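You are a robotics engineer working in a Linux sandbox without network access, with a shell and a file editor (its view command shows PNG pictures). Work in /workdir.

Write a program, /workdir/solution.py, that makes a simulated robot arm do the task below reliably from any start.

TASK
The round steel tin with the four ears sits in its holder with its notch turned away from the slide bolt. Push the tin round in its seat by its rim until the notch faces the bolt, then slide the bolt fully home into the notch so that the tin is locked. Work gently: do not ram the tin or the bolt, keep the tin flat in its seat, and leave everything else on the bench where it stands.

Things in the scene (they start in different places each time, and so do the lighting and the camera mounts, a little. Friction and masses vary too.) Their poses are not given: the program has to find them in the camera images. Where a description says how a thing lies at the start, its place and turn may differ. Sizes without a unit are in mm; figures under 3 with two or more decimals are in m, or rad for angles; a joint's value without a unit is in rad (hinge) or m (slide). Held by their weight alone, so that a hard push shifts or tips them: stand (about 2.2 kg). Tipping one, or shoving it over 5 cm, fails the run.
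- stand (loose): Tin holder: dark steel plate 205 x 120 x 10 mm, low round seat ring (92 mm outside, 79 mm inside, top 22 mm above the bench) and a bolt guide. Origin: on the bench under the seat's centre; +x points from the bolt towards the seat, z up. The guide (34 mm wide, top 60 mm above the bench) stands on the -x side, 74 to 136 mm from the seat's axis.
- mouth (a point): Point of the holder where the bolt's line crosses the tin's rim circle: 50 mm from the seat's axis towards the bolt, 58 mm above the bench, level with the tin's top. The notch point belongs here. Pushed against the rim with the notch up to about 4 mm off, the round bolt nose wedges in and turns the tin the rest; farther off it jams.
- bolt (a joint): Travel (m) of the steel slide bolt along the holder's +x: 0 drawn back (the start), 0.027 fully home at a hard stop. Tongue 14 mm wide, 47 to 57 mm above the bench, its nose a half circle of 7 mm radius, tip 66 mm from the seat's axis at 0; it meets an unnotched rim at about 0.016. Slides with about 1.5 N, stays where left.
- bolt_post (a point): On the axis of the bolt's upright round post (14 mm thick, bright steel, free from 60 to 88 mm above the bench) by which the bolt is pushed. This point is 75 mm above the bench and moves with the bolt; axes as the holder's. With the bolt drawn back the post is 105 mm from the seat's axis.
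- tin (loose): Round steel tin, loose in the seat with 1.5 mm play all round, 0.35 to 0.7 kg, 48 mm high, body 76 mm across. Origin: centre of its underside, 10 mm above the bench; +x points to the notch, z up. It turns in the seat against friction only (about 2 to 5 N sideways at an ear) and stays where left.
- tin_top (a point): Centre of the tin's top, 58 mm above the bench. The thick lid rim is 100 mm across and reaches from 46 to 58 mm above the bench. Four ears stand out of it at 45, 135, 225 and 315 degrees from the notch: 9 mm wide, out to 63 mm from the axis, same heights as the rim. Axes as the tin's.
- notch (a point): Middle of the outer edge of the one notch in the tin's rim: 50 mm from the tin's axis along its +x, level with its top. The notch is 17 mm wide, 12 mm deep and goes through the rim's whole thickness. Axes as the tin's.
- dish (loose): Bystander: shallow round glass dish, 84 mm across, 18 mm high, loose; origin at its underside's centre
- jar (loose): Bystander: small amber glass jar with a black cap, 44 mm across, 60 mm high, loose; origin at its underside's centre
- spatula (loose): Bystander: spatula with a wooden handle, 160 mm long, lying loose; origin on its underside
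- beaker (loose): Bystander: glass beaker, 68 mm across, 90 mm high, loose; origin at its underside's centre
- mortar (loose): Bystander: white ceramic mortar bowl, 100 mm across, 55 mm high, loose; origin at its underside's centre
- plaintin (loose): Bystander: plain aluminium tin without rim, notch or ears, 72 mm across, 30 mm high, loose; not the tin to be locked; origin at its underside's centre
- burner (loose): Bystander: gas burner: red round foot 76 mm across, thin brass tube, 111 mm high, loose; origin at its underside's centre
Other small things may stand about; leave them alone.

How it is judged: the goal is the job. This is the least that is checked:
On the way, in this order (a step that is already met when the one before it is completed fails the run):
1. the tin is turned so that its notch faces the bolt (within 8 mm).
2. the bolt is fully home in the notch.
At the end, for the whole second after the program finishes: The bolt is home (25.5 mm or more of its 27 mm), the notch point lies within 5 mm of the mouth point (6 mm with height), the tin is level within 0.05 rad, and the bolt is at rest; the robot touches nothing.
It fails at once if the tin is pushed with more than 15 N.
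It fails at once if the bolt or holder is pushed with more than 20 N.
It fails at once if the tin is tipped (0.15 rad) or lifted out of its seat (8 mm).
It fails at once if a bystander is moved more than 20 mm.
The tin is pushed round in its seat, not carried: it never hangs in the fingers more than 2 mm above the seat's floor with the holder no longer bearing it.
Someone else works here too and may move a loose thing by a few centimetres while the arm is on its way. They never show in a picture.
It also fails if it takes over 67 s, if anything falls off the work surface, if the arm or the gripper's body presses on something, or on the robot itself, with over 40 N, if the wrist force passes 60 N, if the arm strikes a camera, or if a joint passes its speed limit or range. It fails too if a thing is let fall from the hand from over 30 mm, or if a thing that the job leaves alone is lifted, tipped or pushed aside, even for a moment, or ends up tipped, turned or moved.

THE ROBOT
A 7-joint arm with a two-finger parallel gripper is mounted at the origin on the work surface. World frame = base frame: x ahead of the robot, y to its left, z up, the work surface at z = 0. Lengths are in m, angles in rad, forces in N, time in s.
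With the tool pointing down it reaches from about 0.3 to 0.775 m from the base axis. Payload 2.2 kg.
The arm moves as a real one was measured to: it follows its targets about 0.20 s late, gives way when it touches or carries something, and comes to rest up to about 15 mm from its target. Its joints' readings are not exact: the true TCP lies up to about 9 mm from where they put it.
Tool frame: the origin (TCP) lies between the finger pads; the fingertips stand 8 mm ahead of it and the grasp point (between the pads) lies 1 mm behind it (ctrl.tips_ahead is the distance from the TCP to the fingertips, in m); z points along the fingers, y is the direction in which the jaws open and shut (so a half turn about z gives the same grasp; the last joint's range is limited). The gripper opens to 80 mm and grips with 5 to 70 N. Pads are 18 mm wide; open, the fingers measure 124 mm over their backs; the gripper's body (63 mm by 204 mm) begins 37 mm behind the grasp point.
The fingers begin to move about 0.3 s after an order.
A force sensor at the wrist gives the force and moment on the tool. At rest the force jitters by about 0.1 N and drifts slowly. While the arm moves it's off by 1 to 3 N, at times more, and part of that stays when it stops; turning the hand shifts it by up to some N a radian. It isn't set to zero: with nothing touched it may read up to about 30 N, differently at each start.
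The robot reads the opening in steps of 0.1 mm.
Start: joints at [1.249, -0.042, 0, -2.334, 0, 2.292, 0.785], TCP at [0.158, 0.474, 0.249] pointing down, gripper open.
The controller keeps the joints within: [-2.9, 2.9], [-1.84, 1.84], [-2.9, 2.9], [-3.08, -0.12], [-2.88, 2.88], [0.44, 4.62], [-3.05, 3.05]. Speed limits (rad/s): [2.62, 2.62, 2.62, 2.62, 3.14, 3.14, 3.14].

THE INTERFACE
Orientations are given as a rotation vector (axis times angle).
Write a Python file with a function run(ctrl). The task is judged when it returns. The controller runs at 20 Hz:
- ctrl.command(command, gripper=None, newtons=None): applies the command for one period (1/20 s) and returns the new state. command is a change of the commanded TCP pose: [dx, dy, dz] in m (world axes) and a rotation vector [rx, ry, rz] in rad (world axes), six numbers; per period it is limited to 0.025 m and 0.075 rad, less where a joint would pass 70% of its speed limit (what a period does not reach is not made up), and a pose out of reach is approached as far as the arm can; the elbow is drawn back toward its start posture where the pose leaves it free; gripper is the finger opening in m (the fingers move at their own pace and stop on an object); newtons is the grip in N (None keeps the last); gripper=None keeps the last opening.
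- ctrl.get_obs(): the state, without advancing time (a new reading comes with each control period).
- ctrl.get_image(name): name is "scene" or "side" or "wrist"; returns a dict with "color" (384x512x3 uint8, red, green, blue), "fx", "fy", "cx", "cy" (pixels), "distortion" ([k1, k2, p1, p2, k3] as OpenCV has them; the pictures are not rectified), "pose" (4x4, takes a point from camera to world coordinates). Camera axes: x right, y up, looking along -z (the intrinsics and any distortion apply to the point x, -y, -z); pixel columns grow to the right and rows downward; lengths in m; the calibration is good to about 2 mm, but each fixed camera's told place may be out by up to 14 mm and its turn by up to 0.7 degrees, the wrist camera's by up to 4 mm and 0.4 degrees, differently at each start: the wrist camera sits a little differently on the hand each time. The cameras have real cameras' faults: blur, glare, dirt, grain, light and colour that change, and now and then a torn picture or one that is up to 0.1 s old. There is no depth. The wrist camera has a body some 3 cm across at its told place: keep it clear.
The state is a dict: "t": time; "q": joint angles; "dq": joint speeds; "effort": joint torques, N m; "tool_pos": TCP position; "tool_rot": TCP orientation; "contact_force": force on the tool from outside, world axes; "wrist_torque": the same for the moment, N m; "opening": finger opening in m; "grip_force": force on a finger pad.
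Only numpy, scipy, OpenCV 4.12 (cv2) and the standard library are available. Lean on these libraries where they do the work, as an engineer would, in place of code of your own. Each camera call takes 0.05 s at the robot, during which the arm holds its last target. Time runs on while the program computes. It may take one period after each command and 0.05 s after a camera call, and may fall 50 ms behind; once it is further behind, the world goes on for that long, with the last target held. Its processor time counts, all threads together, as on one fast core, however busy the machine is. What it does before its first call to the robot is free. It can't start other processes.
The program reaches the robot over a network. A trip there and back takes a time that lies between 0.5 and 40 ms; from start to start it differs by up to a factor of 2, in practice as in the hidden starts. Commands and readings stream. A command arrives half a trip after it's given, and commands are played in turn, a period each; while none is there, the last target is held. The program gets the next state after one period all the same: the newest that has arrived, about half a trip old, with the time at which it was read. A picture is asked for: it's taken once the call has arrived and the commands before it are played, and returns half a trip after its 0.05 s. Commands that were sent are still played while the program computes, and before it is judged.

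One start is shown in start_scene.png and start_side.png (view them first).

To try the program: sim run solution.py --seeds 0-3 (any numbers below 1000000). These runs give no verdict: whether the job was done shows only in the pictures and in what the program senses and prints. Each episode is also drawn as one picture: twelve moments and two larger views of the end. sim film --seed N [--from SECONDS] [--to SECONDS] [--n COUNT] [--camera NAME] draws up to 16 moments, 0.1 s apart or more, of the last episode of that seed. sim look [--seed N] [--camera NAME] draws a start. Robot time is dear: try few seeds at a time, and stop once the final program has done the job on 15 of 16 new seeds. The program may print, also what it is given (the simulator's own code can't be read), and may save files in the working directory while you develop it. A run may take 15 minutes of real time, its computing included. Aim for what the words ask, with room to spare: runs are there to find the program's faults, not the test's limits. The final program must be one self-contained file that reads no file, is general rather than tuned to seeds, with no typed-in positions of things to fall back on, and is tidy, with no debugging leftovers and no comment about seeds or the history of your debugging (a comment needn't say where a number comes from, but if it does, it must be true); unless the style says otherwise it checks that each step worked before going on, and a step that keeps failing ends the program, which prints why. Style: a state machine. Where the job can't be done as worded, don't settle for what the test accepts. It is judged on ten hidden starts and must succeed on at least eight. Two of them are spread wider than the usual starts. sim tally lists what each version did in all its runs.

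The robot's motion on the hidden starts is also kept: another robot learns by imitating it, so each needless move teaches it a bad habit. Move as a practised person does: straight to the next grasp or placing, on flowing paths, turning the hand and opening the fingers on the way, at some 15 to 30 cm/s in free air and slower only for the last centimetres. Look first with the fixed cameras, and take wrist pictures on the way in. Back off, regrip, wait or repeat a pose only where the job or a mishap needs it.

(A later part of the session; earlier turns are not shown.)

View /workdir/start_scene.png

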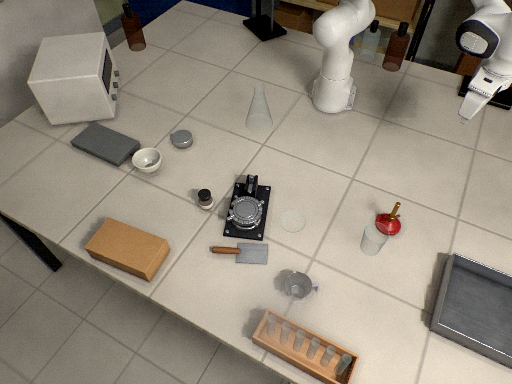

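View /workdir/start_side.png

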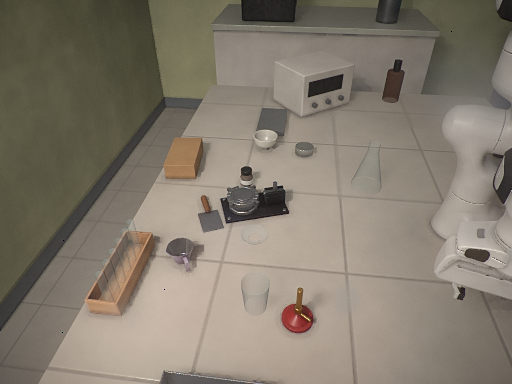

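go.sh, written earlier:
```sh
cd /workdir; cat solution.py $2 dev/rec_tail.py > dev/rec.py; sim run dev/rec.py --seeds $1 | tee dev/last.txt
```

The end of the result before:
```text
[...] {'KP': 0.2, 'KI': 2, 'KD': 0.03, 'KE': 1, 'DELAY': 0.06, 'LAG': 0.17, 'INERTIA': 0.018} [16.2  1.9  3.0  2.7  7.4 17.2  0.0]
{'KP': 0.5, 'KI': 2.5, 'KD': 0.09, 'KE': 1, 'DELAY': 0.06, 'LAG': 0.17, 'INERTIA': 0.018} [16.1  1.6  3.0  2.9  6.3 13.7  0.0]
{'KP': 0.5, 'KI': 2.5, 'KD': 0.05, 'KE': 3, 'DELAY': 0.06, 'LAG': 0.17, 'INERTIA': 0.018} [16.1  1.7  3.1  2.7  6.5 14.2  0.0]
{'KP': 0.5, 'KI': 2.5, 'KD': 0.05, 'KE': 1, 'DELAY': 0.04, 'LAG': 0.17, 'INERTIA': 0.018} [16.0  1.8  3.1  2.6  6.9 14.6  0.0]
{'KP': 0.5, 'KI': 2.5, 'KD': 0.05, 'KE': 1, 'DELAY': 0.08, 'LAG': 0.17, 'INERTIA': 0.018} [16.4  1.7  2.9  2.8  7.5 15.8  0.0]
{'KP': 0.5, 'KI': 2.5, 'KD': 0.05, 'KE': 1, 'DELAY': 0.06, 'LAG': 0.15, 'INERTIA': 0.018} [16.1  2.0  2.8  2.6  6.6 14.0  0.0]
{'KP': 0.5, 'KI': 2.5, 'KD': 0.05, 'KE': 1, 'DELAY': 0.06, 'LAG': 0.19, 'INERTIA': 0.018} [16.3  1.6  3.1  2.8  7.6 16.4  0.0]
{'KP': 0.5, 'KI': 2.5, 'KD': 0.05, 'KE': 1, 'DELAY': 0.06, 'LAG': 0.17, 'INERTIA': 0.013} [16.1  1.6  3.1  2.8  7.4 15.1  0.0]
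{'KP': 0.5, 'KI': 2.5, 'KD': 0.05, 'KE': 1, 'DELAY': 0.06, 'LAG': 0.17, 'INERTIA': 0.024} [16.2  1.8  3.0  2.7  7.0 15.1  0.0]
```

```bash
cd /workdir; PYTHONPATH=dev python - <<'E'
from ed import edit
edit(("KP, KI, KD, KE = 0.5, 2.5, 0.05, 1.0","KP, KI, KD = 0.45, 2.2, 0.06"),("self.KE * error","error"),("0.06, 0.17, np","0.055, 0.16, np"))
E
bash dev/go.sh 0-1; i=0; for k in $(awk '/rec /{print $2}' dev/last.txt); do python dev/show.py $k 4; cp dev/m.png dev/m$i.png; i=$((i+1)); done > dev/out.txt; head -c 28000 dev/out.txt
```

```bash
cd /workdir; tail -c +28001 dev/out.txt
```

View /workdir/dev/m1.png

```text
seed 0: stopped at 47.99 s: the program stopped with an error, or used up its computing time (47.99 s, 1.57 s of it while the program computed)
  peaks (forces smoothed over 0.04 s; joint_speed as a share of its limit): {'wrist_N': 7.16, 'joint_speed': 0.42}
  printed:
    Traceback (most recent call last):
      File "/workdir/dev/rec.py", line 906, in run
        k=int(abs(R['fixed'][0][1]['pose'][0][3])*1e7)%100000;print('rec',k);pickle.dump(R,open('/workdir/data/r_%d.pkl'%k,'wb'))
                                                                             ~~~~~~~~~~~^^^^^^^^^^^^^^^^^^^^^^^^^^^^^^^^^^^^^^^^^
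    OSError: [Errno 27] File too large
    WITHDRAW did not work: the bolt is seen at only 25.5 mm
    APPROACH did not work: the wrist camera does not show the tin's notch
    APPROACH did not work: the wrist camera does not show the tin's notch
    WITHDRAW did not work: the bolt is seen at only 25.9 mm
    APPROACH did not work: the wrist camera does not show the tin's notch
    Giving up: the tin is not known to be locked.
    rec 64578
seed 1: ran (37.12 s, 0.29 s of it while the program computed)
  peaks (forces smoothed over 0.04 s; joint_speed as a share of its limit): {'wrist_N': 6.49, 'joint_speed': 0.39}
  printed:
    REACH_POST did not work: the notch does not face the bolt
    REACH_POST did not work: the notch does not face the bolt
    REACH_POST did not work: the notch does not face the bolt
    Tin locked: the bolt is seen at 27.7 mm.
    rec 27121
seed 0 drawn, picture: /workdir/pics/film_10_0.png
seed 1 drawn, picture: /workdir/pics/film_10_1.png
2 run
[2.4 2.7 0.1] [0.5 0.5] (np.float64(0.7853981633974483), 0.0, np.float64(0.0))
 0.46 approach [-220.5  637.3  241.6] r 674.3 yaw 43 v 48 err [-0.0  0.0 -0.0] F [0.0 0.0 0.0] [0.0 0.0]
 0.66 approach [-219.4  633.8  240.2] r 670.7 yaw 42 v 168 err [-0.3 -0.6  0.4] F [ 1.0  0.5 -0.2] [0.0 0.0]
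 0.86 approach [-210.8  610.4  236.5] r 645.8 yaw 39 v 278 err [-0.8  0.6  2.9] F [ 0.5  1.7 -1.0] [0.0 0.0]
 1.06 approach [-195.4  564.7  234.5] r 597.6 yaw 38 v 278 err [-2.8  1.9  1.8] F [-0.8  1.6  1.2] [0.0 0.0]
 1.26 approach [-180.5  508.2  231.2] r 539.4 yaw 36 v 278 err [-1.5  2.6  0.4] F [ 1.3  0.3 -0.3] [0.0 0.0]
 1.46 approach [-167.4  454.5  227.7] r 484.3 yaw 34 v 278 err [ 0.5 -0.3 -0.5] F [ 2.1  0.1 -1.1] [0.0 0.0]
 1.66 approach [-153.4  401.0  224.4] r 429.3 yaw 32 v 278 err [ 2.0 -1.5 -1.2] F [ 1.6  1.6 -0.9] [0.0 0.0]
 1.86 approach [-140.3  349.4  219.9] r 376.5 yaw 30 v 278 err [ 4.4 -3.4 -1.7] F [0.5 1.0 3.4] [0.0 0.0]
 2.06 approach [-121.5  296.4  216.0] r 320.4 yaw 29 v 278 err [ 2.1 -3.3 -1.5] F [-0.0  1.6  0.4] [0.0 0.0]
 2.26 approach [-105.7  242.2  211.3] r 264.2 yaw 27 v 278 err [ 1.9 -1.2 -1.4] F [ 2.2 -0.8 -0.0] [0.0 0.0]
 2.46 approach [-89.5 189.5 207.6] r 209.6 yaw 25 v 278 err [ 2.1 -1.5 -1.5] F [-0.0  0.1  0.1] [0.0 0.0]
 2.73 approach [-69.3 119.1 202.2] r 137.8 yaw 22 v 244 err [ 2.3 -2.4 -2.0] F [-1.1 -2.3  1.4] [0.0 0.0]
 2.99 straddle [-54.3  74.3 188.3] r 92.6 yaw 20 v 201 err [ 1.7 -0.4  0.3] F [-1.1  0.1 -0.2] [155.3   0.2]
 3.26 straddle [-29.7  36.9 182.8] r 48.1 yaw 20 v 217 err [ 1.2 -2.2 -2.8] F [ 0.9 -0.6 -0.1] [155.2   0.2]
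 3.46 straddle [ -3.7  22.4 166.1] r 23.3 yaw 20 v 173 err [ 3.3 -0.2 -3.2] F [-0.9 -0.2  1.3] [155.2   0.2]
 3.73 straddle [ 34.9  21.8 131.3] r 40.8 yaw 20 v 140 err [-0.7 -2.0  1.8] F [ 1.6 -0.3 -1.2] [155.4   0.3]
 3.99 straddle [ 54.8  19.3 101.9] r 57.5 yaw 20 v 92 err [0.1 1.2 2.6] F [-0.6  1.0 -0.1] [155.3   0.3]
 4.26 straddle [63.7 21.1 77.0] r 66.3 yaw 20 v 55 err [-2.9  1.7  2.7] F [-0.4 -0.4 -0.3] [155.8   0.3]
 4.53 straddle [63.9 20.2 64.0] r 66.3 yaw 21 v 23 err [-2.9  2.6  2.4] F [ 0.8 -0.5  0.1] [155.3   0.3]
 4.72 straddle [62.8 20.9 59.0] r 65.5 yaw 21 v 16 err [-2.5  2.5  1.2] F [ 0.1 -0.1  0.4] [155.3   0.3]
 4.99 straddle [61.3 21.2 54.8] r 64.2 yaw 20 v 14 err [-1.1  0.9  1.2] F [-0.5 -0.0  0.6] [155.1   0.3]
 5.26 turn_tin [60.9 21.0 50.2] r 63.8 yaw 20 v 19 err [-1.2  0.7  0.7] F [ 0.4  0.6 -0.4] [155.1   0.3]
 5.53 turn_tin [61.4 20.2 49.5] r 64.1 yaw 20 v 19 err [-0.6 -0.0  0.5] F [ 0.1 -0.0  0.5] [155.4   0.3]
 5.79 turn_tin [63.2 15.6 50.9] r 64.6 yaw 17 v 41 err [-0.9  0.0 -0.6] F [0.2 0.7 0.2] [156.4   0.3]
 5.99 turn_tin [63.9  6.9 51.6] r 63.8 yaw 13 v 41 err [-0.4  2.1 -0.9] F [-1.4  0.9  0.2] [150.6   0.3]
 6.26 turn_tin [62.9 -4.7 52.2] r 62.5 yaw 5 v 41 err [ 2.0  6.5 -1.3] F [-0.2  1.1  1.2] [137.3   0.3]
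 6.53 turn_tin [ 63.1 -10.6  51.6] r 63.3 yaw -3 v 41 err [ 0.9  2.3 -0.5] F [-0.1  0.7  0.7] [131.9   0.3]
 6.79 turn_tin [ 60.3 -21.0  51.1] r 63.2 yaw -12 v 41 err [ 1.0  3.2 -0.3] F [-1.1  1.0 -0.2] [120.6   0.3]
 7.06 turn_tin [ 57.2 -28.4  50.2] r 63.3 yaw -21 v 41 err [0.8 2.0 0.5] F [-0.8  0.6  0.1] [113.3   0.3]
 7.26 turn_tin [ 54.1 -34.4  50.0] r 63.5 yaw -26 v 41 err [0.7 1.3 0.6] F [-1.5  0.3 -0.4] [107.7   0.3]
 7.52 turn_tin [ 48.5 -42.2  49.5] r 63.9 yaw -35 v 41 err [0.1 1.5 0.8] F [-1.5  0.6  1.2] [98.2  0.3]
 7.78 turn_tin [ 42.0 -47.9  48.1] r 63.5 yaw -44 v 41 err [0.5 0.1 2.3] F [-1.5 -0.2  1.3] [90.6  0.3]
 8.05 turn_tin [ 33.2 -54.1  48.3] r 63.4 yaw -54 v 41 err [0.5 0.3 2.1] F [-2.5  0.8 -0.6] [81.0  0.3]
 8.32 turn_tin [ 24.7 -57.7  48.2] r 62.8 yaw -63 v 41 err [ 0.7 -0.4  1.9] F [-1.8 -0.3  0.1] [73.0  0.3]
 8.52 turn_tin [ 18.0 -59.8  48.3] r 62.6 yaw -69 v 41 err [ 1.2 -0.4  1.8] F [-2.1  0.1 -0.1] [66.7  0.3]
 8.78 turn_tin [  8.5 -61.3  48.6] r 62.1 yaw -78 v 41 err [ 1.5 -0.4  1.5] F [-1.1  0.6 -0.6] [57.5  0.3]
 9.05 turn_tin [ -1.5 -61.6  48.6] r 61.9 yaw -86 v 41 err [ 1.8 -0.0  1.4] F [-1.2  0.8 -0.7] [48.1  0.3]
 9.32 turn_tin [-11.2 -60.6  48.5] r 62.1 yaw -96 v 41 err [1.7 0.2 1.2] F [-1.7 -0.1 -0.5] [37.8  0.3]
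 9.58 turn_tin [-20.5 -57.9  48.5] r 61.9 yaw -104 v 41 err [1.5 0.2 0.9] F [-2.6 -0.6  1.1] [28.6  0.3]
 9.78 turn_tin [-26.8 -54.9  49.1] r 61.6 yaw -110 v 32 err [1.9 0.4 0.6] F [-0.9 -0.8  0.8] [22.1  0.3]
10.05 turn_tin [-33.8 -50.1  49.2] r 60.9 yaw -118 v 25 err [2.7 0.8 0.3] F [-2.1  0.3  0.7] [14.3  0.3]
10.32 turn_tin [-38.9 -46.5  49.4] r 61.0 yaw -124 v 18 err [2.2 1.3 0.0] F [-1.3 -0.1 -0.2] [8.6 0.3]
10.58 turn_tin [-42.0 -44.1  50.1] r 61.2 yaw -128 v 12 err [ 1.5  1.3 -0.3] F [-2.3 -0.8 -0.5] [3.8 0.3]
10.85 turn_tin [-44.2 -42.4  50.4] r 61.6 yaw -130 v 6 err [ 1.1  1.2 -0.6] F [-2.2 -1.5  0.4] [1.4 0.3]
11.05 ease_off [-44.7 -41.8  50.2] r 61.5 yaw -131 v 13 err [0.2 1.1 0.0] F [-1.8 -1.7  0.6] [1.0 0.3]
11.25 ease_off [-42.8 -44.0  49.1] r 61.7 yaw -131 v 2 err [1.1 2.0 0.7] F [-2.0 -1.2  0.4] [1.0 0.3]
11.52 reach_po [-41.7 -48.2  48.9] r 64.1 yaw -131 v 108 err [-0.9 -0.1  1.4] F [-1.4 -1.1  0.2] [2.5 0.3]
11.78 reach_po [-40.3 -48.2  66.0] r 63.2 yaw -131 v 99 err [-0.2 -0.9  5.8] F [-2.4 -0.8 -0.6] [3.0 0.3]
11.98 reach_po [-39.8 -48.4  91.2] r 63.1 yaw -130 v 82 err [ 0.4 -3.7 -0.5] F [-0.5 -0.1  0.8] [3.0 0.3]
12.25 reach_po [-53.9 -40.6 102.8] r 67.9 yaw -120 v 65 err [-0.5 -1.1  2.2] F [-2.5 -1.6  0.2] [3.1 0.4]
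12.52 reach_po [-67.8 -33.1 107.8] r 75.9 yaw -104 v 60 err [-1.4 -2.0  0.6] F [-2.3 -1.5  2.7] [3.6 0.5]
12.78 reach_po [-82.9 -24.5 107.6] r 86.6 yaw -88 v 54 err [-0.1 -0.1  0.4] F [-1.8 -1.5  0.5] [3.8 0.6]
13.05 reach_po [-94.8 -18.6 108.8] r 96.6 yaw -71 v 51 err [-0.2 -0.1 -0.3] F [-2.8 -0.2  0.7] [4.1 0.7]
13.25 reach_po [-102.7  -14.4  108.9] r 103.7 yaw -60 v 45 err [ 0.4  0.1 -0.7] F [-0.9  1.7  0.7] [4.1 0.7]
13.52 reach_po [-112.3   -8.9  108.7] r 112.5 yaw -45 v 37 err [ 0.7 -0.2 -0.5] F [-1.2 -0.1 -0.2] [4.2 0.8]
13.78 reach_po [-120.3   -4.4  108.9] r 120.1 yaw -29 v 27 err [ 0.6 -0.5 -0.7] F [-1.1 -0.5  0.6] [4.3 0.8]
14.05 reach_po [-126.5   -1.2  108.0] r 126.1 yaw -14 v 97 err [ 0.6 -0.5 -0.6] F [-0.9 -0.5  1.2] [4.5 0.9]
14.32 reach_po [-131.2    1.4   95.1] r 130.7 yaw -4 v 59 err [ 2.7 -1.1 -3.5] F [-0.6  0.9  0.6] [4.5 0.8]
14.52 reach_po [-130.9    3.1   79.5] r 130.4 yaw -1 v 17 err [ 3.0 -3.1 -0.8] F [-0.8  1.5 -0.3] [4.5 0.8]
14.78 rise     [-127.3    0.2   73.6] r 127.0 yaw 1 v 82 err [-2.4  1.5  3.6] F [-0.2  0.0 -0.6] [4.5 0.8]
14.98 rise     [-128.8   -0.8   87.9] r 128.4 yaw 0 v 38 err [-1.4  2.3  4.6] F [-0.7 -0.5  0.7] [4.5 0.8]
15.18 rise     [-130.2   -0.5  105.6] r 129.8 yaw -0 v 10 err [-0.1  2.9 -1.4] F [-0.7 -0.1  0.1] [4.5 0.8]
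15.45 approach [-128.9    4.2  109.6] r 128.5 yaw 0 v 144 err [-0.0 -2.1 -0.3] F [-1.2  0.7 -0.4] [4.5 0.8]
15.78 approach [-106.0   -2.3  133.4] r 105.7 yaw 7 v 184 err [ 5.2  0.8 -0.6] F [-0.2 -0.0 -2.3] [4.5 0.8]
16.04 approach [-69.4  -1.4 160.7] r 69.0 yaw 11 v 112 err [ 1.3 -3.3 -2.2] F [ 0.4 -0.0 -0.3] [4.5 0.8]
16.31 straddle [-47.5  -5.3 175.7] r 48.1 yaw 15 v 77 err [ 2.7 -0.4  0.5] F [0.7 0.6 0.2] [4.5 0.9]
16.57 straddle [-32.3 -12.3 176.2] r 34.9 yaw 25 v 167 err [-1.0 -1.6 -1.5] F [0.7 0.5 0.2] [4.5 0.9]
16.84 straddle [-33.6 -34.0 147.6] r 48.2 yaw 38 v 153 err [-2.1 -1.6 -2.4] F [ 0.9 -1.6 -1.2] [4.6 0.9]
17.04 straddle [-38.4 -44.7 118.3] r 59.4 yaw 44 v 110 err [0.9 0.6 1.2] F [-0.3 -0.3 -0.2] [4.6 0.9]
17.31 straddle [-39.1 -46.6  90.0] r 61.5 yaw 49 v 68 err [-3.1 -0.3  0.2] F [ 0.3 -1.0 -1.1] [4.6 0.9]
17.57 straddle [-40.4 -47.6  70.9] r 63.2 yaw 50 v 45 err [-0.2  0.1  0.7] F [ 0.4 -0.1 -0.2] [4.2 0.9]
17.84 straddle [-40.8 -48.0  60.0] r 63.8 yaw 50 v 33 err [0.0 0.4 0.3] F [ 0.9 -0.4  0.3] [3.9 1.0]
18.11 straddle [-41.5 -47.4  51.1] r 63.8 yaw 49 v 7 err [0.2 0.3 0.4] F [ 0.7 -0.8  0.0] [4.0 1.2]
18.31 turn_tin [-41.7 -47.2  48.8] r 63.8 yaw 49 v 17 err [0.7 0.3 1.1] F [ 0.2 -0.7  0.3] [4.0 1.2]
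18.57 turn_tin [-41.6 -45.7  48.2] r 62.7 yaw 48 v 10 err [-0.8  3.2  1.1] F [ 0.2 -0.1  0.0] [4.0 1.4]
18.84 turn_tin [-45.2 -42.4  49.6] r 62.8 yaw 47 v 4 err [-0.5  1.7  0.9] F [ 0.6 -0.4  0.2] [4.1 1.5]
19.11 ease_off [-49.4 -37.5  48.0] r 62.7 yaw 46 v 20 err [-0.2 -1.2  0.4] F [-0.1 -0.2  0.1] [-1.2  1.5]
19.31 ease_off [-47.6 -40.8  49.9] r 63.4 yaw 46 v 4 err [-0.0 -2.6  0.3] F [ 0.1 -0.8  0.0] [-1.2  1.5]
19.57 reach_po [-44.5 -44.4  49.3] r 63.7 yaw 45 v 108 err [0.7 0.9 0.1] F [ 0.4 -0.5 -0.3] [-2.5  1.4]
19.84 reach_po [-44.1 -45.2  64.7] r 64.0 yaw 45 v 103 err [-0.0  1.3  6.1] F [-0.2 -0.9 -0.6] [-2.7  1.4]
20.04 reach_po [-44.0 -45.6  90.6] r 64.1 yaw 44 v 149 err [ 0.2  4.3 -0.2] F [0.9 0.2 0.8] [-2.7  1.4]
20.31 reach_po [-63.4 -32.7 104.8] r 71.7 yaw 36 v 137 err [-2.2  3.3  2.8] F [ 0.3 -0.4 -0.6] [-2.6  1.5]
20.57 reach_po [-96.9 -16.4 108.3] r 98.1 yaw 20 v 75 err [-2.5  4.3  2.1] F [-1.3 -0.3  0.2] [-2.7  1.4]
20.84 approach [-120.7   -2.7  109.0] r 120.4 yaw 8 v 30 err [0.0 0.0 0.0] F [-0.6 -0.1  0.4] [-2.5  1.3]
21.11 approach [-115.7   -5.1  113.7] r 115.6 yaw 9 v 168 err [ 3.1 -1.0 -1.8] F [-0.5  0.3 -0.1] [-2.5  1.3]
21.44 approach [-82.7  -5.2 137.8] r 82.6 yaw 14 v 160 err [-0.7 -1.1  3.0] F [-0.5 -0.9  0.2] [-2.5  1.3]
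21.71 approach [-55.9  -5.1 164.8] r 56.5 yaw 16 v 92 err [ 0.5 -1.0 -0.1] F [0.1 0.3 2.0] [-2.3  1.2]
21.98 straddle [-37.6  -6.9 179.0] r 38.7 yaw 17 v 64 err [-0.5 -0.3  1.8] F [-1.0  0.0 -0.4] [-2.1  1.2]
22.24 straddle [-31.0 -15.3 178.6] r 35.4 yaw 25 v 169 err [-1.5 -0.3 -0.4] F [ 1.5 -0.4  0.5] [-2.0  1.2]
22.51 straddle [-38.5 -36.2 149.1] r 53.9 yaw 36 v 154 err [ 1.1  1.7 -1.9] F [-1.8 -1.0  0.9] [-1.8  1.2]
22.71 straddle [-44.4 -41.4 119.5] r 61.7 yaw 40 v 112 err [2.1 1.0 2.0] F [-1.4 -0.1  0.2] [-1.8  1.2]
22.98 straddle [-45.3 -42.0  91.3] r 63.0 yaw 43 v 69 err [-1.5 -0.6 -0.5] F [ 0.5 -0.7  0.9] [-1.9  1.1]
23.23 straddle [-45.8 -42.4  71.3] r 63.7 yaw 43 v 45 err [-0.1 -0.3  0.3] F [ 0.3 -0.7  0.2] [-2.2  1.0]
23.50 straddle [-46.1 -42.1  60.1] r 63.9 yaw 43 v 33 err [ 0.5 -0.2  0.4] F [ 0.0 -0.2 -0.3] [-2.2  1.1]
23.77 straddle [-45.7 -42.1  51.6] r 63.6 yaw 43 v 7 err [ 0.5  0.4 -0.0] F [ 0.3 -0.6  0.1] [-2.3  1.2]
23.97 turn_tin [-45.1 -42.1  48.7] r 63.2 yaw 43 v 19 err [0.1 0.4 1.2] F [ 1.0 -0.3  0.2] [-2.3  1.2]
24.23 turn_tin [-41.3 -45.1  50.2] r 62.7 yaw 44 v 13 err [-0.9  2.1 -0.7] F [0.3 0.8 0.3] [-2.3  1.4]
24.50 ease_off [-36.0 -49.2  51.9] r 62.5 yaw 45 v 14 err [-0.6  3.5 -1.1] F [ 0.3 -1.1  0.2] [1.9 1.5]
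24.70 ease_off [-41.9 -45.1  46.4] r 63.0 yaw 45 v 2 err [-0.1  1.4  2.6] F [ 1.3  0.1 -0.6] [1.9 1.5]
24.97 reach_po [-43.5 -44.4  50.9] r 63.7 yaw 45 v 138 err [0.1 0.6 1.5] F [ 0.1 -0.8 -1.3] [3.8 1.4]
25.23 reach_po [-44.0 -44.2  72.9] r 63.8 yaw 45 v 116 err [0.3 0.6 2.4] F [ 0.0 -0.8  0.9] [3.9 1.3]
25.50 reach_po [-53.5 -38.8  98.7] r 67.4 yaw 39 v 180 err [-1.2  4.2  1.3] F [-0.2 -0.4 -0.9] [4.0 1.3]
25.70 reach_po [-74.9 -26.7 106.1] r 80.8 yaw 30 v 113 err [-2.3  3.2  2.5] F [ 0.0 -2.1 -0.6] [4.0 1.3]
25.97 reach_po [-107.8  -10.1  108.1] r 109.5 yaw 16 v 55 err [-1.4  2.1  1.3] F [-0.3  0.5  0.6] [4.2 1.2]
26.23 approach [-124.3   -0.9  110.0] r 125.4 yaw 7 v 108 err [ 5.7 -3.7 -0.5] F [-0.9  0.7 -0.4] [4.2 1.2]
26.57 approach [-95.7  -5.1 126.4] r 97.0 yaw 14 v 190 err [-1.1  0.4  0.5] F [ 0.2  0.6 -1.2] [4.2 1.2]
26.83 approach [-66.2  -6.0 154.9] r 67.6 yaw 15 v 114 err [ 0.2 -0.6  1.8] F [-0.3  1.1  1.3] [4.2 1.2]
27.10 straddle [-44.6  -5.5 174.1] r 46.7 yaw 17 v 72 err [-0.4 -1.5  0.4] F [-0.9  0.4  0.4] [4.3 1.0]
27.37 straddle [-31.5 -14.3 175.2] r 36.3 yaw 25 v 163 err [-1.1 -0.9 -0.0] F [-0.1  0.6  0.9] [4.3 1.0]
27.63 straddle [-34.4 -37.1 147.9] r 52.0 yaw 38 v 156 err [ 1.2 -0.0 -2.0] F [-0.2 -1.2 -0.8] [4.5 1.0]
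27.83 straddle [-38.4 -45.9 118.4] r 61.2 yaw 44 v 110 err [2.4 0.7 1.5] F [ 0.0 -0.3  0.9] [4.5 1.0]
28.10 straddle [-39.3 -48.0  89.6] r 63.4 yaw 48 v 68 err [-1.2 -0.5  0.4] F [ 1.3 -1.0  0.4] [4.4 0.9]
28.37 straddle [-39.8 -48.0  70.6] r 63.8 yaw 49 v 45 err [ 0.0 -0.2  0.7] F [-0.3 -0.8 -0.1] [4.2 0.8]
28.63 straddle [-39.7 -47.1  59.9] r 62.9 yaw 49 v 32 err [-0.7 -0.0  0.2] F [-0.3 -0.2 -0.2] [3.8 0.8]
28.90 straddle [-40.0 -47.2  51.2] r 63.1 yaw 49 v 7 err [-0.3  0.5  0.2] F [ 0.3 -0.5  0.1] [3.6 0.8]
29.10 turn_tin [-40.2 -47.0  48.8] r 63.1 yaw 49 v 17 err [-0.1  0.4  1.2] F [ 0.7 -0.6  0.1] [3.6 0.8]
29.37 turn_tin [-40.6 -46.5  48.4] r 63.0 yaw 48 v 10 err [-0.4  3.7  1.0] F [ 0.8 -0.3  0.2] [3.6 0.9]
29.63 turn_tin [-44.1 -42.5  49.6] r 62.5 yaw 46 v 4 err [-0.8  1.9  1.0] F [ 0.3 -1.1  0.1] [3.6 1.0]
29.90 ease_off [-48.6 -38.2  48.0] r 62.9 yaw 46 v 20 err [-0.1 -1.3  0.6] F [ 0.1 -0.4  0.1] [-0.6  1.0]
30.10 ease_off [-46.2 -41.5  50.1] r 63.2 yaw 46 v 4 err [ 0.0 -2.6  0.3] F [0.8 0.1 0.1] [-0.6  1.0]
30.37 reach_po [-42.7 -45.1  49.1] r 63.3 yaw 45 v 108 err [0.1 0.8 0.2] F [ 0.7 -0.6 -0.1] [-1.8  1.1]
30.63 reach_po [-41.9 -45.6  64.8] r 63.3 yaw 45 v 103 err [0.0 1.4 6.1] F [-0.1 -1.0  0.4] [-2.0  0.9]
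30.83 reach_po [-41.6 -45.5  90.8] r 62.9 yaw 44 v 150 err [-0.6  4.2 -0.4] F [-0.5 -0.6  0.7] [-2.0  0.9]
31.09 reach_po [-62.5 -35.4 104.9] r 72.8 yaw 36 v 140 err [-0.9  4.3  2.8] F [ 1.3 -1.3 -0.5] [-1.6  1.0]
31.36 reach_po [-95.3 -16.0 108.7] r 97.3 yaw 20 v 78 err [-3.1  4.1  2.0] F [0.4 0.4 2.1] [-1.7  1.0]
31.62 reach_po [-121.4   -4.0  108.9] r 121.8 yaw 8 v 48 err [-0.2  0.4 -0.7] F [-0.6 -0.0 -1.4] [-1.6  1.1]
31.89 reach_po [-131.0    2.1  104.6] r 131.5 yaw 2 v 89 err [ 2.2 -1.7 -2.9] F [ 0.2  0.3 -0.2] [-1.3  1.0]
32.09 reach_po [-134.0    3.6   91.9] r 134.5 yaw 0 v 37 err [ 4.9 -3.7 -3.7] F [-0.7  0.7 -0.4] [-1.3  1.0]
32.36 reach_po [-131.5    0.7   74.2] r 132.2 yaw -1 v 9 err [ 4.1 -1.3 -0.4] F [-0.8  0.9  0.4] [-1.1  1.0]
32.62 slide_bo [-127.1    0.1   71.4] r 127.8 yaw -0 v 30 err [ 0.6 -0.1 -0.0] F [-0.7  0.3  0.0] [-1.1  0.8]
32.89 slide_bo [-119.2   -0.2   72.3] r 120.0 yaw -0 v 30 err [-0.6  0.0 -0.6] F [-1.7  0.4  0.7] [-1.1  0.9]
33.16 slide_bo [-112.3   -0.1   72.2] r 112.9 yaw -0 v 26 err [ 0.1  0.1 -0.3] F [-2.3  0.4  0.7] [-1.1  9.8]
33.36 slide_bo [-107.5   -0.1   72.2] r 108.1 yaw -0 v 20 err [-0.2  0.1 -0.3] F [-2.4 -0.2  0.2] [-1.1 14.9]
33.62 slide_bo [-102.0   -0.1   72.0] r 102.6 yaw -0 v 20 err [-0.7  0.1 -0.3] F [-2.2  0.1  0.5] [-1.1 20.7]
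33.89 slide_bo [-97.9  -0.2  71.9] r 98.5 yaw -0 v 12 err [-0.3  0.1 -0.2] F [-2.4 -0.1  0.3] [-1.1 24.4]
34.16 slide_bo [-94.4  -0.1  71.9] r 94.9 yaw -0 v 10 err [-0.1  0.2 -0.1] F [-2.2 -0.0  0.3] [-0.6 27.0]
34.42 slide_bo [-94.0  -0.1  71.9] r 94.4 yaw -0 v 10 err [ 1.3  0.2 -0.0] F [-4.3  0.1  1.0] [-0.6 27.7]
34.62 slide_bo [-93.9  -0.1  71.9] r 94.3 yaw -0 v 10 err [ 2.8  0.1 -0.0] F [-6.0  0.0  2.1] [-0.6 27.0]
34.88 withdraw [-94.5  -0.4  71.3] r 94.9 yaw -0 v 24 err [-0.6  0.1  0.2] F [-0.3 -0.3  0.1] [-0.6 27.7]
35.15 withdraw [-103.6   -1.3   68.5] r 104.0 yaw -0 v 105 err [-0.3  1.3  3.7] F [-1.0 -0.5 -0.5] [-0.6 27.8]
35.42 withdraw [-103.5   -0.9   88.1] r 103.9 yaw 0 v 48 err [-2.4  0.9  1.7] F [1.6 1.0 0.8] [-0.7 27.8]
35.68 withdraw [-105.3    1.2  105.1] r 105.7 yaw 0 v 16 err [-0.8 -0.5 -0.8] F [-0.4 -0.1  1.0] [-0.7 27.7]
 2.67 approach [660.0  24.0   0.0  29.0   0.0   0.0   0.0   0.0   0.0   0.0] ['0.72/0.7'] [0 0 0 0] 1 None 37
 2.89 approach [664.6  19.9   7.2  29.5  -0.2  -0.1   0.2  -0.6 155.3   0.2] ['0.74/1.0'] [102   2   1   0] 0 [-85 -73] 33
 3.21 straddle [664.6  19.2   7.1  29.6  -0.2   0.2   0.4  -0.5 155.2   0.2] ['0.78/1.0', '0.78/1.0'] [113   1   1   0] 0 [ -38 -132] 47
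 3.52 straddle [664.4  19.3   6.7  29.8  -0.3   0.3   0.6  -0.3 155.4   0.3] ['0.79/1.0', '0.79/1.0'] [105   1   0   0] 0 [ -39 -133] 46
 3.84 straddle [663.6  19.9   6.4  29.9  -0.0   0.0   0.6  -0.0 155.3   0.3] ['0.81/0.6', '0.81/0.6'] [105   1   0   0] 0 [ -39 -134] 36
 4.16 straddle [663.1  20.3   6.4  29.9  -0.2   0.2   0.8   0.1 155.8   0.3] ['0.82/0.1', '0.26/0.7'] [105   1   0   0] 0 [ -39 -135] 29
 4.47 straddle [662.7  20.4   6.4  29.9   0.1   0.2   0.7   0.0 155.3   0.3] ['0.75/0.1', '0.20/0.6'] [105   1   0   0] 0 [ -39 -135] 38
 4.79 straddle [662.5  20.6   6.4  30.0   0.1   0.1   0.7  -0.0 155.1   0.3] ['0.74/0.1', '0.17/0.6'] [105   1   0   0] 0 [ -39 -135] 34
 5.11 straddle [662.5  20.9   5.9  30.0   0.0   0.2   0.7  -0.0 155.1   0.3] ['0.73/0.1', '0.18/0.6'] [105   1   0   0] 0 [ -39 -136] 34
 5.42 turn_tin [662.2  20.8   6.0  30.0  -0.0   0.0   0.6  -0.1 155.4   0.3] ['0.73/0.1'] [105   1   0   0] 0 [ -39 -136] 5
 5.74 turn_tin [662.2  20.5   5.6  30.0  -0.1   0.1   0.5  -0.0 156.5   0.3] ['0.79/0.1'] [105   1   0   0] 0 [ -39 -135] 6
 6.06 turn_tin [662.2  20.1   4.7  30.0  -0.2   0.2   0.6  -0.1 149.8   0.3] ['0.80/0.1'] [105   1   0   0] 0 [ -38 -135] 3
 6.38 turn_tin [662.2  19.6   4.0  30.1  -0.3   0.2   0.7  -0.1 135.8   0.3] ['0.81/0.1'] [105   1   0   0] 0 [ -38 -135] 5
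 6.69 turn_tin [662.0  19.5   3.5  30.0  -0.2   0.2   0.7  -0.2 126.7   0.3] ['0.82/0.1'] [105   1   0   0] 0 [ -38 -135] 6
 7.01 turn_tin [661.9  19.4   3.2  30.1  -0.2   0.0   0.7  -0.1 116.2   0.3] ['0.82/0.1'] [105   1   0   0] 0 [ -38 -135] 10
 7.32 turn_tin [661.8  19.6   2.8  30.2  -0.2  -0.0   0.6  -0.1 107.2   0.3] ['0.83/0.1'] [105   1   0   0] 0 [ -38 -135] 7
 7.63 turn_tin [661.8  19.7   2.6  30.4  -0.3  -0.1   0.5   0.0  97.2   0.3] ['0.78/0.1'] [105   1   0   0] 0 [ -39 -135] 10
 7.95 turn_tin [661.8  19.7   2.5  30.7  -0.2  -0.2   0.4   0.2  87.6   0.3] ['0.80/0.1'] [105   1   0   0] 0 [ -39 -134] 10
 8.27 turn_tin [662.1  19.7   2.6  30.9   0.0  -0.2   0.4   0.3  76.8   0.3] ['0.68/0.1'] [105   1   0   0] 0 [ -40 -134] 5
 8.58 turn_tin [662.1  19.7   2.6  31.0   0.0  -0.1   0.4   0.3  66.5   0.3] ['0.60/0.1'] [105   1   0   0] 0 [ -40 -134] 7
 8.90 turn_tin [662.3  19.8   2.7  31.0  -0.1   0.1   0.4   0.4  55.8   0.3] ['0.66/0.1'] [105   1   0   0] 0 [ -41 -134] 9
 9.22 turn_tin [662.2  19.9   3.0  31.0  -0.2   0.0   0.3   0.5  43.4   0.3] ['0.72/0.1'] [105   1   0   0] 0 [ -40 -134] 12
 9.53 turn_tin [662.3  19.7   3.3  31.0  -0.1   0.0   0.3   0.4  32.7   0.3] ['0.77/0.1'] [105   1   0   0] 0 [ -41 -134] 5
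 9.85 turn_tin [662.3  19.5   3.8  30.9  -0.1  -0.1   0.3   0.4  22.5   0.3] ['0.73/0.1'] [105   1   0   0] 0 [ -40 -134] 8
10.17 turn_tin [662.2  19.2   4.2  30.8  -0.1  -0.1   0.2   0.3  13.6   0.3] ['0.64/0.1'] [105   1   0   0] 0 [ -40 -134] 6
10.48 turn_tin [661.7  18.7   4.2  30.8   0.1  -0.4   0.2   0.4   5.8   0.3] ['0.69/0.1'] [105   1   0   0] 0 [ -39 -134] 4
10.80 turn_tin [661.6  18.6   4.3  30.8   0.1  -0.4   0.1   0.3   2.4   0.3] ['0.71/0.1'] [105   1   0   0] 0 [ -39 -133] 6
11.42 reach_po [661.8  18.7   4.2  31.0   0.2  -0.1   0.3   0.2   2.5   0.3] ['0.70/0.1', '0.29/0.5'] [105   1   0   0] 0 [ -40 -133] 39
11.73 reach_po [661.9  18.7   3.8  30.8   0.1  -0.1   0.4   0.2   3.0   0.3] ['0.69/0.1', '0.23/0.8'] [105   1   0   0] 0 [ -39 -133] 35
12.05 reach_po [662.6  17.9   3.8  30.7  -0.1  -0.2   0.4   0.2   3.1   0.4] ['0.77/0.1', '0.27/0.9'] [105   1   0   0] 0 [ -39 -132] 40
12.37 reach_po [663.1  17.7   4.4  30.6  -0.2  -0.4   0.3   0.3   3.6   0.5] ['0.79/0.4', '0.80/0.4'] [105   1   0   0] 0 [ -39 -132] 34
12.68 reach_po [663.4  18.2   4.5  30.6  -0.2  -0.5   0.2   0.2   3.8   0.6] ['0.78/0.7', '0.78/0.7'] [105   1   0   0] 0 [ -40 -132] 40
13.00 reach_po [663.2  18.9   4.1  30.7  -0.3  -0.7  -0.0   0.2   4.1   0.7] ['0.80/0.7', '0.80/0.7'] [110   1   0   0] 0 [ -40 -133] 50
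13.32 reach_po [663.0  19.6   3.8  31.0  -0.4  -0.8  -0.2   0.4   4.2   0.8] ['0.79/0.6', '0.80/0.6'] [110   1   0   0] 0 [ -41 -134] 39
13.63 reach_po [662.9  20.0   3.6  31.1  -0.7  -0.7  -0.3   0.7   4.3   0.8] ['0.79/0.4', '0.79/0.4'] [110   1   0   0] 0 [ -42 -134] 31
13.95 reach_po [662.9  20.3   3.9  31.1  -0.4  -0.7  -0.4   0.9   4.5   0.9] ['0.78/0.4', '0.78/0.4'] [110   1   0   0] 0 [ -42 -134] 26
14.27 reach_po [662.9  20.3   3.8  30.9  -0.4  -0.6  -0.5   0.9   4.5   0.8] ['0.75/0.3', '0.23/0.8'] [110   1   0   0] 0 [ -41 -134] 31
14.58 reach_po [662.9  20.5   4.1  30.6  -0.5  -0.6  -0.4   0.8   4.5   0.8] ['0.77/0.2', '0.23/0.8'] [110   1   0   0] 0 [ -41 -135] 28
15.30 approach [662.9  20.5   4.1  30.6  -0.5  -0.6  -0.4   0.8   4.5   0.8] ['0.33/1.0'] [0 0 0 0] 1 [ -41 -135] 24
15.52 approach [662.9  20.5   4.1  30.6  -0.5  -0.6  -0.4   0.8   4.5   0.8] ['0.32/1.0'] [0 0 0 0] 2 [ -41 -135] 27
15.72 approach [662.9  20.5   4.1  30.6  -0.5  -0.6  -0.4   0.8   4.5   0.8] ['0.77/0.4'] [0 0 0 0] 3 [ -41 -135] 27
15.94 approach [662.9  20.5   4.1  30.6  -0.5  -0.6  -0.4   0.8   4.5   0.8] ['0.78/0.6'] [0 0 0 0] 4 [ -41 -135] 28
16.16 approach [664.4  18.5   4.9  30.3  -0.4  -0.4   0.3   0.5   4.5   0.9] ['0.78/1.0'] [141   0   0   0] 0 [ -38 -132] 23
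16.48 straddle [664.4  18.1   4.6  30.2  -0.3  -0.3   0.2   0.5   4.5   0.9] ['0.79/1.0', '0.79/1.0'] [140   0   0   0] 0 [ -38 -132] 49
16.79 straddle [663.6  17.9   3.2  30.0  -0.4  -0.3   0.1   0.5   4.6   0.9] ['0.80/1.0', '0.81/1.0'] [140   0   0   0] 0 [ -37 -133] 47
17.11 straddle [662.7  18.7   2.5  30.2  -0.5  -0.6   0.2   0.7   4.6   0.9] ['0.78/0.9', '0.79/0.9'] [142   0   0   0] 0 [ 84 -42] 30
17.43 straddle [662.3  19.1   2.5  30.2  -0.5  -0.6   0.3   0.8   4.2   0.9] ['0.74/0.8', '0.75/0.8'] [142   0   0   0] 0 [ 84 -42] 47
17.74 straddle [662.2  19.3   3.1  30.2  -0.3  -0.6   0.2   0.9   3.9   1.0] ['0.70/0.8', '0.69/0.7'] [141   0   0   0] 0 [ 84 -42] 41
18.06 straddle [662.2  19.8   3.4  30.3  -0.6  -0.1   0.2   0.9   4.0   1.2] ['0.69/0.7', '0.68/0.7'] [141   0   0   0] 0 [ 84 -43] 38
18.38 turn_tin [662.4  20.0   3.7  30.3  -0.6  -0.0   0.1   1.0   4.0   1.4] ['0.69/0.6'] [141   0   0   0] 0 [ 83 -43] 6
18.69 turn_tin [662.4  20.0   3.6  30.3  -0.5   0.0   0.1   1.1   4.1   1.5] ['0.68/0.6'] [141   0   0   0] 0 [ 83 -43] 5
19.01 turn_tin [662.2  20.1   3.7  30.5  -0.4  -0.6  -0.2   1.2   1.6   1.5] ['0.68/0.6'] [141   0   0   0] 0 [ 83 -43] 8
19.48 reach_po [662.5  20.5   4.1  30.6  -0.5  -0.6  -0.1   1.3  -2.5   1.4] ['0.72/0.6', '0.70/0.7'] [141   0   0   0] 0 [ 83 -44] 39
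19.79 reach_po [662.8  20.5   4.2  30.7  -0.4  -0.5  -0.2   1.3  -2.7   1.4] ['0.73/0.7', '0.72/0.7'] [140   0   0   0] 0 [ 82 -44] 30
20.11 reach_po [663.0  20.0   3.8  30.5  -0.4  -0.8  -0.2   1.0  -2.6   1.5] ['0.76/0.8', '0.75/0.8'] [141   0   0   0] 0 [ 83 -43] 57
20.43 reach_po [663.0  19.2   3.6  30.4  -0.4  -0.6  -0.3   1.0  -2.7   1.4] ['0.77/0.7', '0.77/0.7'] [141   0   0   0] 0 [ 83 -42] 26
20.74 reach_po [663.0  19.3   3.6  30.5  -0.4  -0.5  -0.3   0.9  -2.5   1.3] ['0.77/0.5', '0.77/0.5'] [141   0   0   0] 0 [ 83 -42] 34
20.96 approach [663.0  19.3   3.6  30.5  -0.4  -0.5  -0.3   0.9  -2.5   1.3] ['0.32/1.0'] [0 0 0 0] 1 [ 83 -42] 22
21.18 approach [663.0  19.3   3.6  30.5  -0.4  -0.5  -0.3   0.9  -2.5   1.3] ['0.76/0.4'] [0 0 0 0] 2 [ 83 -42] 29
21.39 approach [663.0  19.3   3.6  30.5  -0.4  -0.5  -0.3   0.9  -2.5   1.3] ['0.78/0.6'] [0 0 0 0] 3 [ 83 -42] 32
21.61 approach [664.1  18.8   5.3  30.4  -0.4  -0.6   0.2   0.9  -2.3   1.2] ['0.78/0.8'] [147   0   0   0] 0 [ -38 -132] 35
21.82 approach [664.4  18.2   5.1  30.3  -0.4  -0.4   0.3   1.0  -2.1   1.2] ['0.80/1.0', '0.80/1.0'] [143   0   0   0] 0 [ -38 -132] 51
22.14 straddle [664.4  17.7   4.4  30.2  -0.3  -0.2   0.3   1.1  -2.0   1.2] ['0.80/1.0', '0.80/1.0'] [142   0   0   0] 0 [ -36 -131] 47
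22.46 straddle [663.5  17.5   3.0  30.0  -0.5  -0.2   0.3   1.2  -1.8   1.2] ['0.80/1.0', '0.80/1.0'] [142   0   0   0] 0 [ -37 -133] 44
22.77 straddle [662.8  18.4   2.5  30.1  -0.5  -0.4   0.5   1.2  -1.9   1.1] ['0.79/0.9', '0.80/0.9'] [144   0   0   0] 0 [ -24 -101] 43
23.08 straddle [662.2  19.0   3.0  30.1  -0.8  -0.6   0.7   1.3  -2.2   1.0] ['0.75/0.8', '0.76/0.8'] [144   0   0   0] 0 [ -24 -102] 43
23.40 straddle [662.1  19.3   3.4  30.2  -0.5  -0.7   0.7   1.5  -2.2   1.1] ['0.72/0.7', '0.75/0.7'] [143   0   0   0] 0 [ -24 -102] 29
23.72 straddle [662.1  19.4   3.6  30.2  -0.5  -0.4   0.6   1.5  -2.3   1.2] ['0.70/0.7', '0.73/0.7'] [143   0   0   0] 0 [ -24 -102] 33
24.03 turn_tin [662.3  19.6   3.9  30.3  -0.7  -0.2   0.5   1.6  -2.4   1.4] ['0.68/0.6'] [143   0   0   0] 0 [ -24 -102] 10
24.35 turn_tin [662.6  19.8   3.9  30.2  -0.6   0.0   0.7   1.4  -0.7   1.5] ['0.68/0.6'] [143   0   0   0] 0 [ -25 -102] 6
24.82 reach_po [663.1  20.3   3.9  30.4  -0.0   0.1   0.9   1.3   3.8   1.4] ['0.68/0.6', '0.67/0.6'] [143   0   0   0] 0 [ -26 -102] 23
25.13 reach_po [663.4  20.1   4.1  30.4  -0.4  -0.4   1.0   1.1   3.9   1.3] ['0.71/0.7', '0.71/0.7'] [143   0   0   0] 0 [ -26 -102] 34
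25.45 reach_po [663.3  19.6   3.7  30.3  -0.4  -0.6   1.1   0.6   4.0   1.3] ['0.77/0.8', '0.78/0.8'] [143   0   0   0] 0 [ -25 -102] 30
25.77 reach_po [663.2  19.2   3.9  30.4  -0.4  -0.7   1.1   0.5   4.2   1.2] ['0.80/0.6', '0.80/0.6'] [143   0   0   0] 0 [ -25 -101] 27
26.08 reach_po [663.2  19.3   3.8  30.4  -0.4  -0.6   1.1   0.4   4.2   1.2] ['0.77/0.4', '0.77/0.4'] [143   0   0   0] 0 [ -25 -101] 39
26.30 approach [663.2  19.3   3.8  30.4  -0.4  -0.6   1.1   0.4   4.2   1.2] ['0.24/1.0'] [0 0 0 0] 1 [ -25 -101] 32
26.52 approach [663.2  19.3   3.8  30.4  -0.4  -0.6   1.1   0.4   4.2   1.2] ['0.78/0.5'] [0 0 0 0] 2 [ -25 -101] 27
26.73 approach [663.2  19.3   3.8  30.4  -0.4  -0.6   1.1   0.4   4.2   1.2] ['0.78/0.7'] [0 0 0 0] 3 [ -25 -101] 27
26.95 approach [664.3  18.4   4.9  30.3  -0.5  -0.2   1.8   0.3   4.3   1.0] ['0.78/1.0'] [144   0   1   0] 0 [ -38 -132] 26
27.27 straddle [664.5  17.9   4.4  30.2  -0.4  -0.1   1.6   0.3   4.3   1.0] ['0.80/1.0', '0.80/1.0'] [141   0   0   0] 0 [ -38 -132] 58
27.58 straddle [663.7  17.8   3.2  30.1  -0.6  -0.1   1.7   0.3   4.5   1.0] ['0.80/1.0', '0.80/1.0'] [141   0   0   0] 0 [ -37 -133] 47
27.90 straddle [663.0  18.7   2.7  30.2  -0.7  -0.5   1.7   0.4   4.4   0.9] ['0.78/0.8', '0.78/0.8'] [143   0   0   0] 0 [ 84 -42] 52
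28.22 straddle [662.6  19.4   2.9  30.3  -0.7  -0.7   1.7   0.4   4.2   0.8] ['0.75/0.8', '0.75/0.8'] [143   0   0   0] 0 [ 84 -43] 37
28.53 straddle [662.7  19.9   3.5  30.4  -0.5  -0.6   1.4   0.5   3.8   0.8] ['0.72/0.7', '0.71/0.7'] [142   0   0   0] 0 [ 83 -43] 38
28.85 straddle [662.8  20.3   3.7  30.6  -0.7  -0.3   1.3   0.6   3.6   0.8] ['0.71/0.7', '0.70/0.7'] [142   0   0   0] 0 [ 83 -44] 27
29.17 turn_tin [662.8  20.6   3.9  30.6  -0.5  -0.2   1.2   0.6   3.6   0.9] ['0.68/0.6'] [142   0   0   0] 0 [ 83 -44] 11
29.48 turn_tin [662.9  20.6   3.8  30.6  -0.6  -0.1   1.1   0.6   3.6   1.0] ['0.69/0.6'] [142   0   0   0] 0 [ 83 -44] 5
29.80 turn_tin [662.4  20.5   3.8  30.7  -0.5  -0.4   0.9   0.6   1.9   1.0] ['0.68/0.6'] [142   0   0   0] 0 [ 83 -44] 9
30.27 reach_po [662.2  20.7   4.0  30.8  -0.5  -0.5   0.7   1.0  -1.8   1.1] ['0.71/0.6', '0.71/0.6'] [142   0   0   0] 0 [ 83 -45] 32
30.58 reach_po [662.4  20.5   4.2  31.0  -0.5  -0.4   0.7   1.1  -2.0   0.9] ['0.65/0.7', '0.65/0.7'] [142   0   0   0] 0 [ 83 -45] 38
30.89 reach_po [662.6  20.0   3.7  30.6  -0.4  -0.9   0.6   0.9  -1.6   1.0] ['0.77/0.8', '0.77/0.8'] [143   0   0   0] 0 [ 83 -43] 49
31.21 reach_po [662.8  19.3   3.5  30.6  -0.4  -0.6   0.5   0.9  -1.7   1.0] ['0.78/0.7', '0.78/0.7'] [143   0   0   0] 0 [ 83 -43] 40
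31.52 reach_po [663.0  19.4   3.4  30.6  -0.4  -0.5   0.3   0.9  -1.6   1.1] ['0.77/0.5', '0.77/0.5'] [143   0   0   0] 0 [ 83 -43] 25
31.84 reach_po [663.1  19.3   3.6  30.3  -0.7  -0.3   0.5   1.0  -1.3   1.0] ['0.74/0.3', '0.37/1.0'] [143   0   0   0] 0 [ 83 -42] 29
32.16 reach_po [662.9  19.8   3.8  30.5  -0.6  -0.6   0.6   1.1  -1.1   1.0] ['0.78/0.2', '0.27/0.9'] [143   0   0   0] 0 [ 83 -43] 40
32.48 slide_bo [662.8  20.3   4.2  30.6  -0.5  -0.7   0.7   1.3  -1.1   0.8] ['0.79/0.2'] [143   0   0   0] 0 [ 83 -44] 7
32.79 slide_bo [662.8  20.4   4.3  30.6  -0.5  -0.7   0.7   1.3  -1.1   0.9] ['0.78/0.3'] [143   0   0   0] 0 [ 83 -44] 8
33.11 slide_bo [662.8  20.4   4.4  30.7  -0.4  -0.7   0.6   1.3  -1.1   6.7] ['0.80/0.4'] [143   0   0   0] 0 [ 83 -44] 6
33.42 slide_bo [662.7  20.4   4.6  30.7  -0.4  -0.8   0.5   1.3  -1.1  14.9] ['0.81/0.4'] [143   0   0   0] 0 [ 83 -44] 8
33.74 slide_bo [662.6  20.5   4.7  30.7  -0.4  -0.8   0.
Traceback (most recent call last):
  File "/workdir/dev/show.py", line 15, in <module>
    R=pickle.load(open(f'/workdir/data/r_{sys.argv[1]}.pkl','rb'));n=int(sys.argv[2]);print(R['shift']*1e3,R['burner'],R['steps'][-1]['stroke'])
_pickle.UnpicklingError: pickle data was truncated
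```

```text
5   1.3  -1.1  20.9] ['0.81/0.5'] [143   0   0   0] 0 [ 83 -44] 7
34.06 slide_bo [662.7  20.4   4.8  30.7  -0.3  -0.8   0.5   1.2  -0.6  25.5] ['0.79/0.5'] [143   0   0   0] 0 [ 83 -44] 8
34.38 slide_bo [662.7  20.5   4.9  30.8  -0.3  -0.9   0.4   1.2  -0.6  27.7] ['0.80/0.5'] [143   0   0   0] 0 [ 83 -44] 4
34.68 slide_bo [662.8  20.6   4.9  30.8  -0.3  -0.9   0.4   1.1  -0.6  27.7] ['0.80/0.5'] [143   0   0   0] 0 [ 83 -44] 8
35.00 withdraw [662.9  20.6   4.8  30.7  -0.3  -0.8   0.4   1.1  -0.6  27.8] ['0.80/0.5'] [143   0   0   0] 0 [ 82 -44] 6
35.32 withdraw [663.1  20.6   4.8  30.7  -0.4  -0.9   0.4   1.0  -0.7  27.8] ['0.80/0.4'] [143   0   0   0] 0 [ 82 -44] 8
35.63 withdraw [663.3  20.2   4.6  30.8  -0.4  -0.7   0.4   1.0  -0.7  27.7] ['0.80/0.5'] [143   0   0   0] 0 [ 82 -44] 7
```

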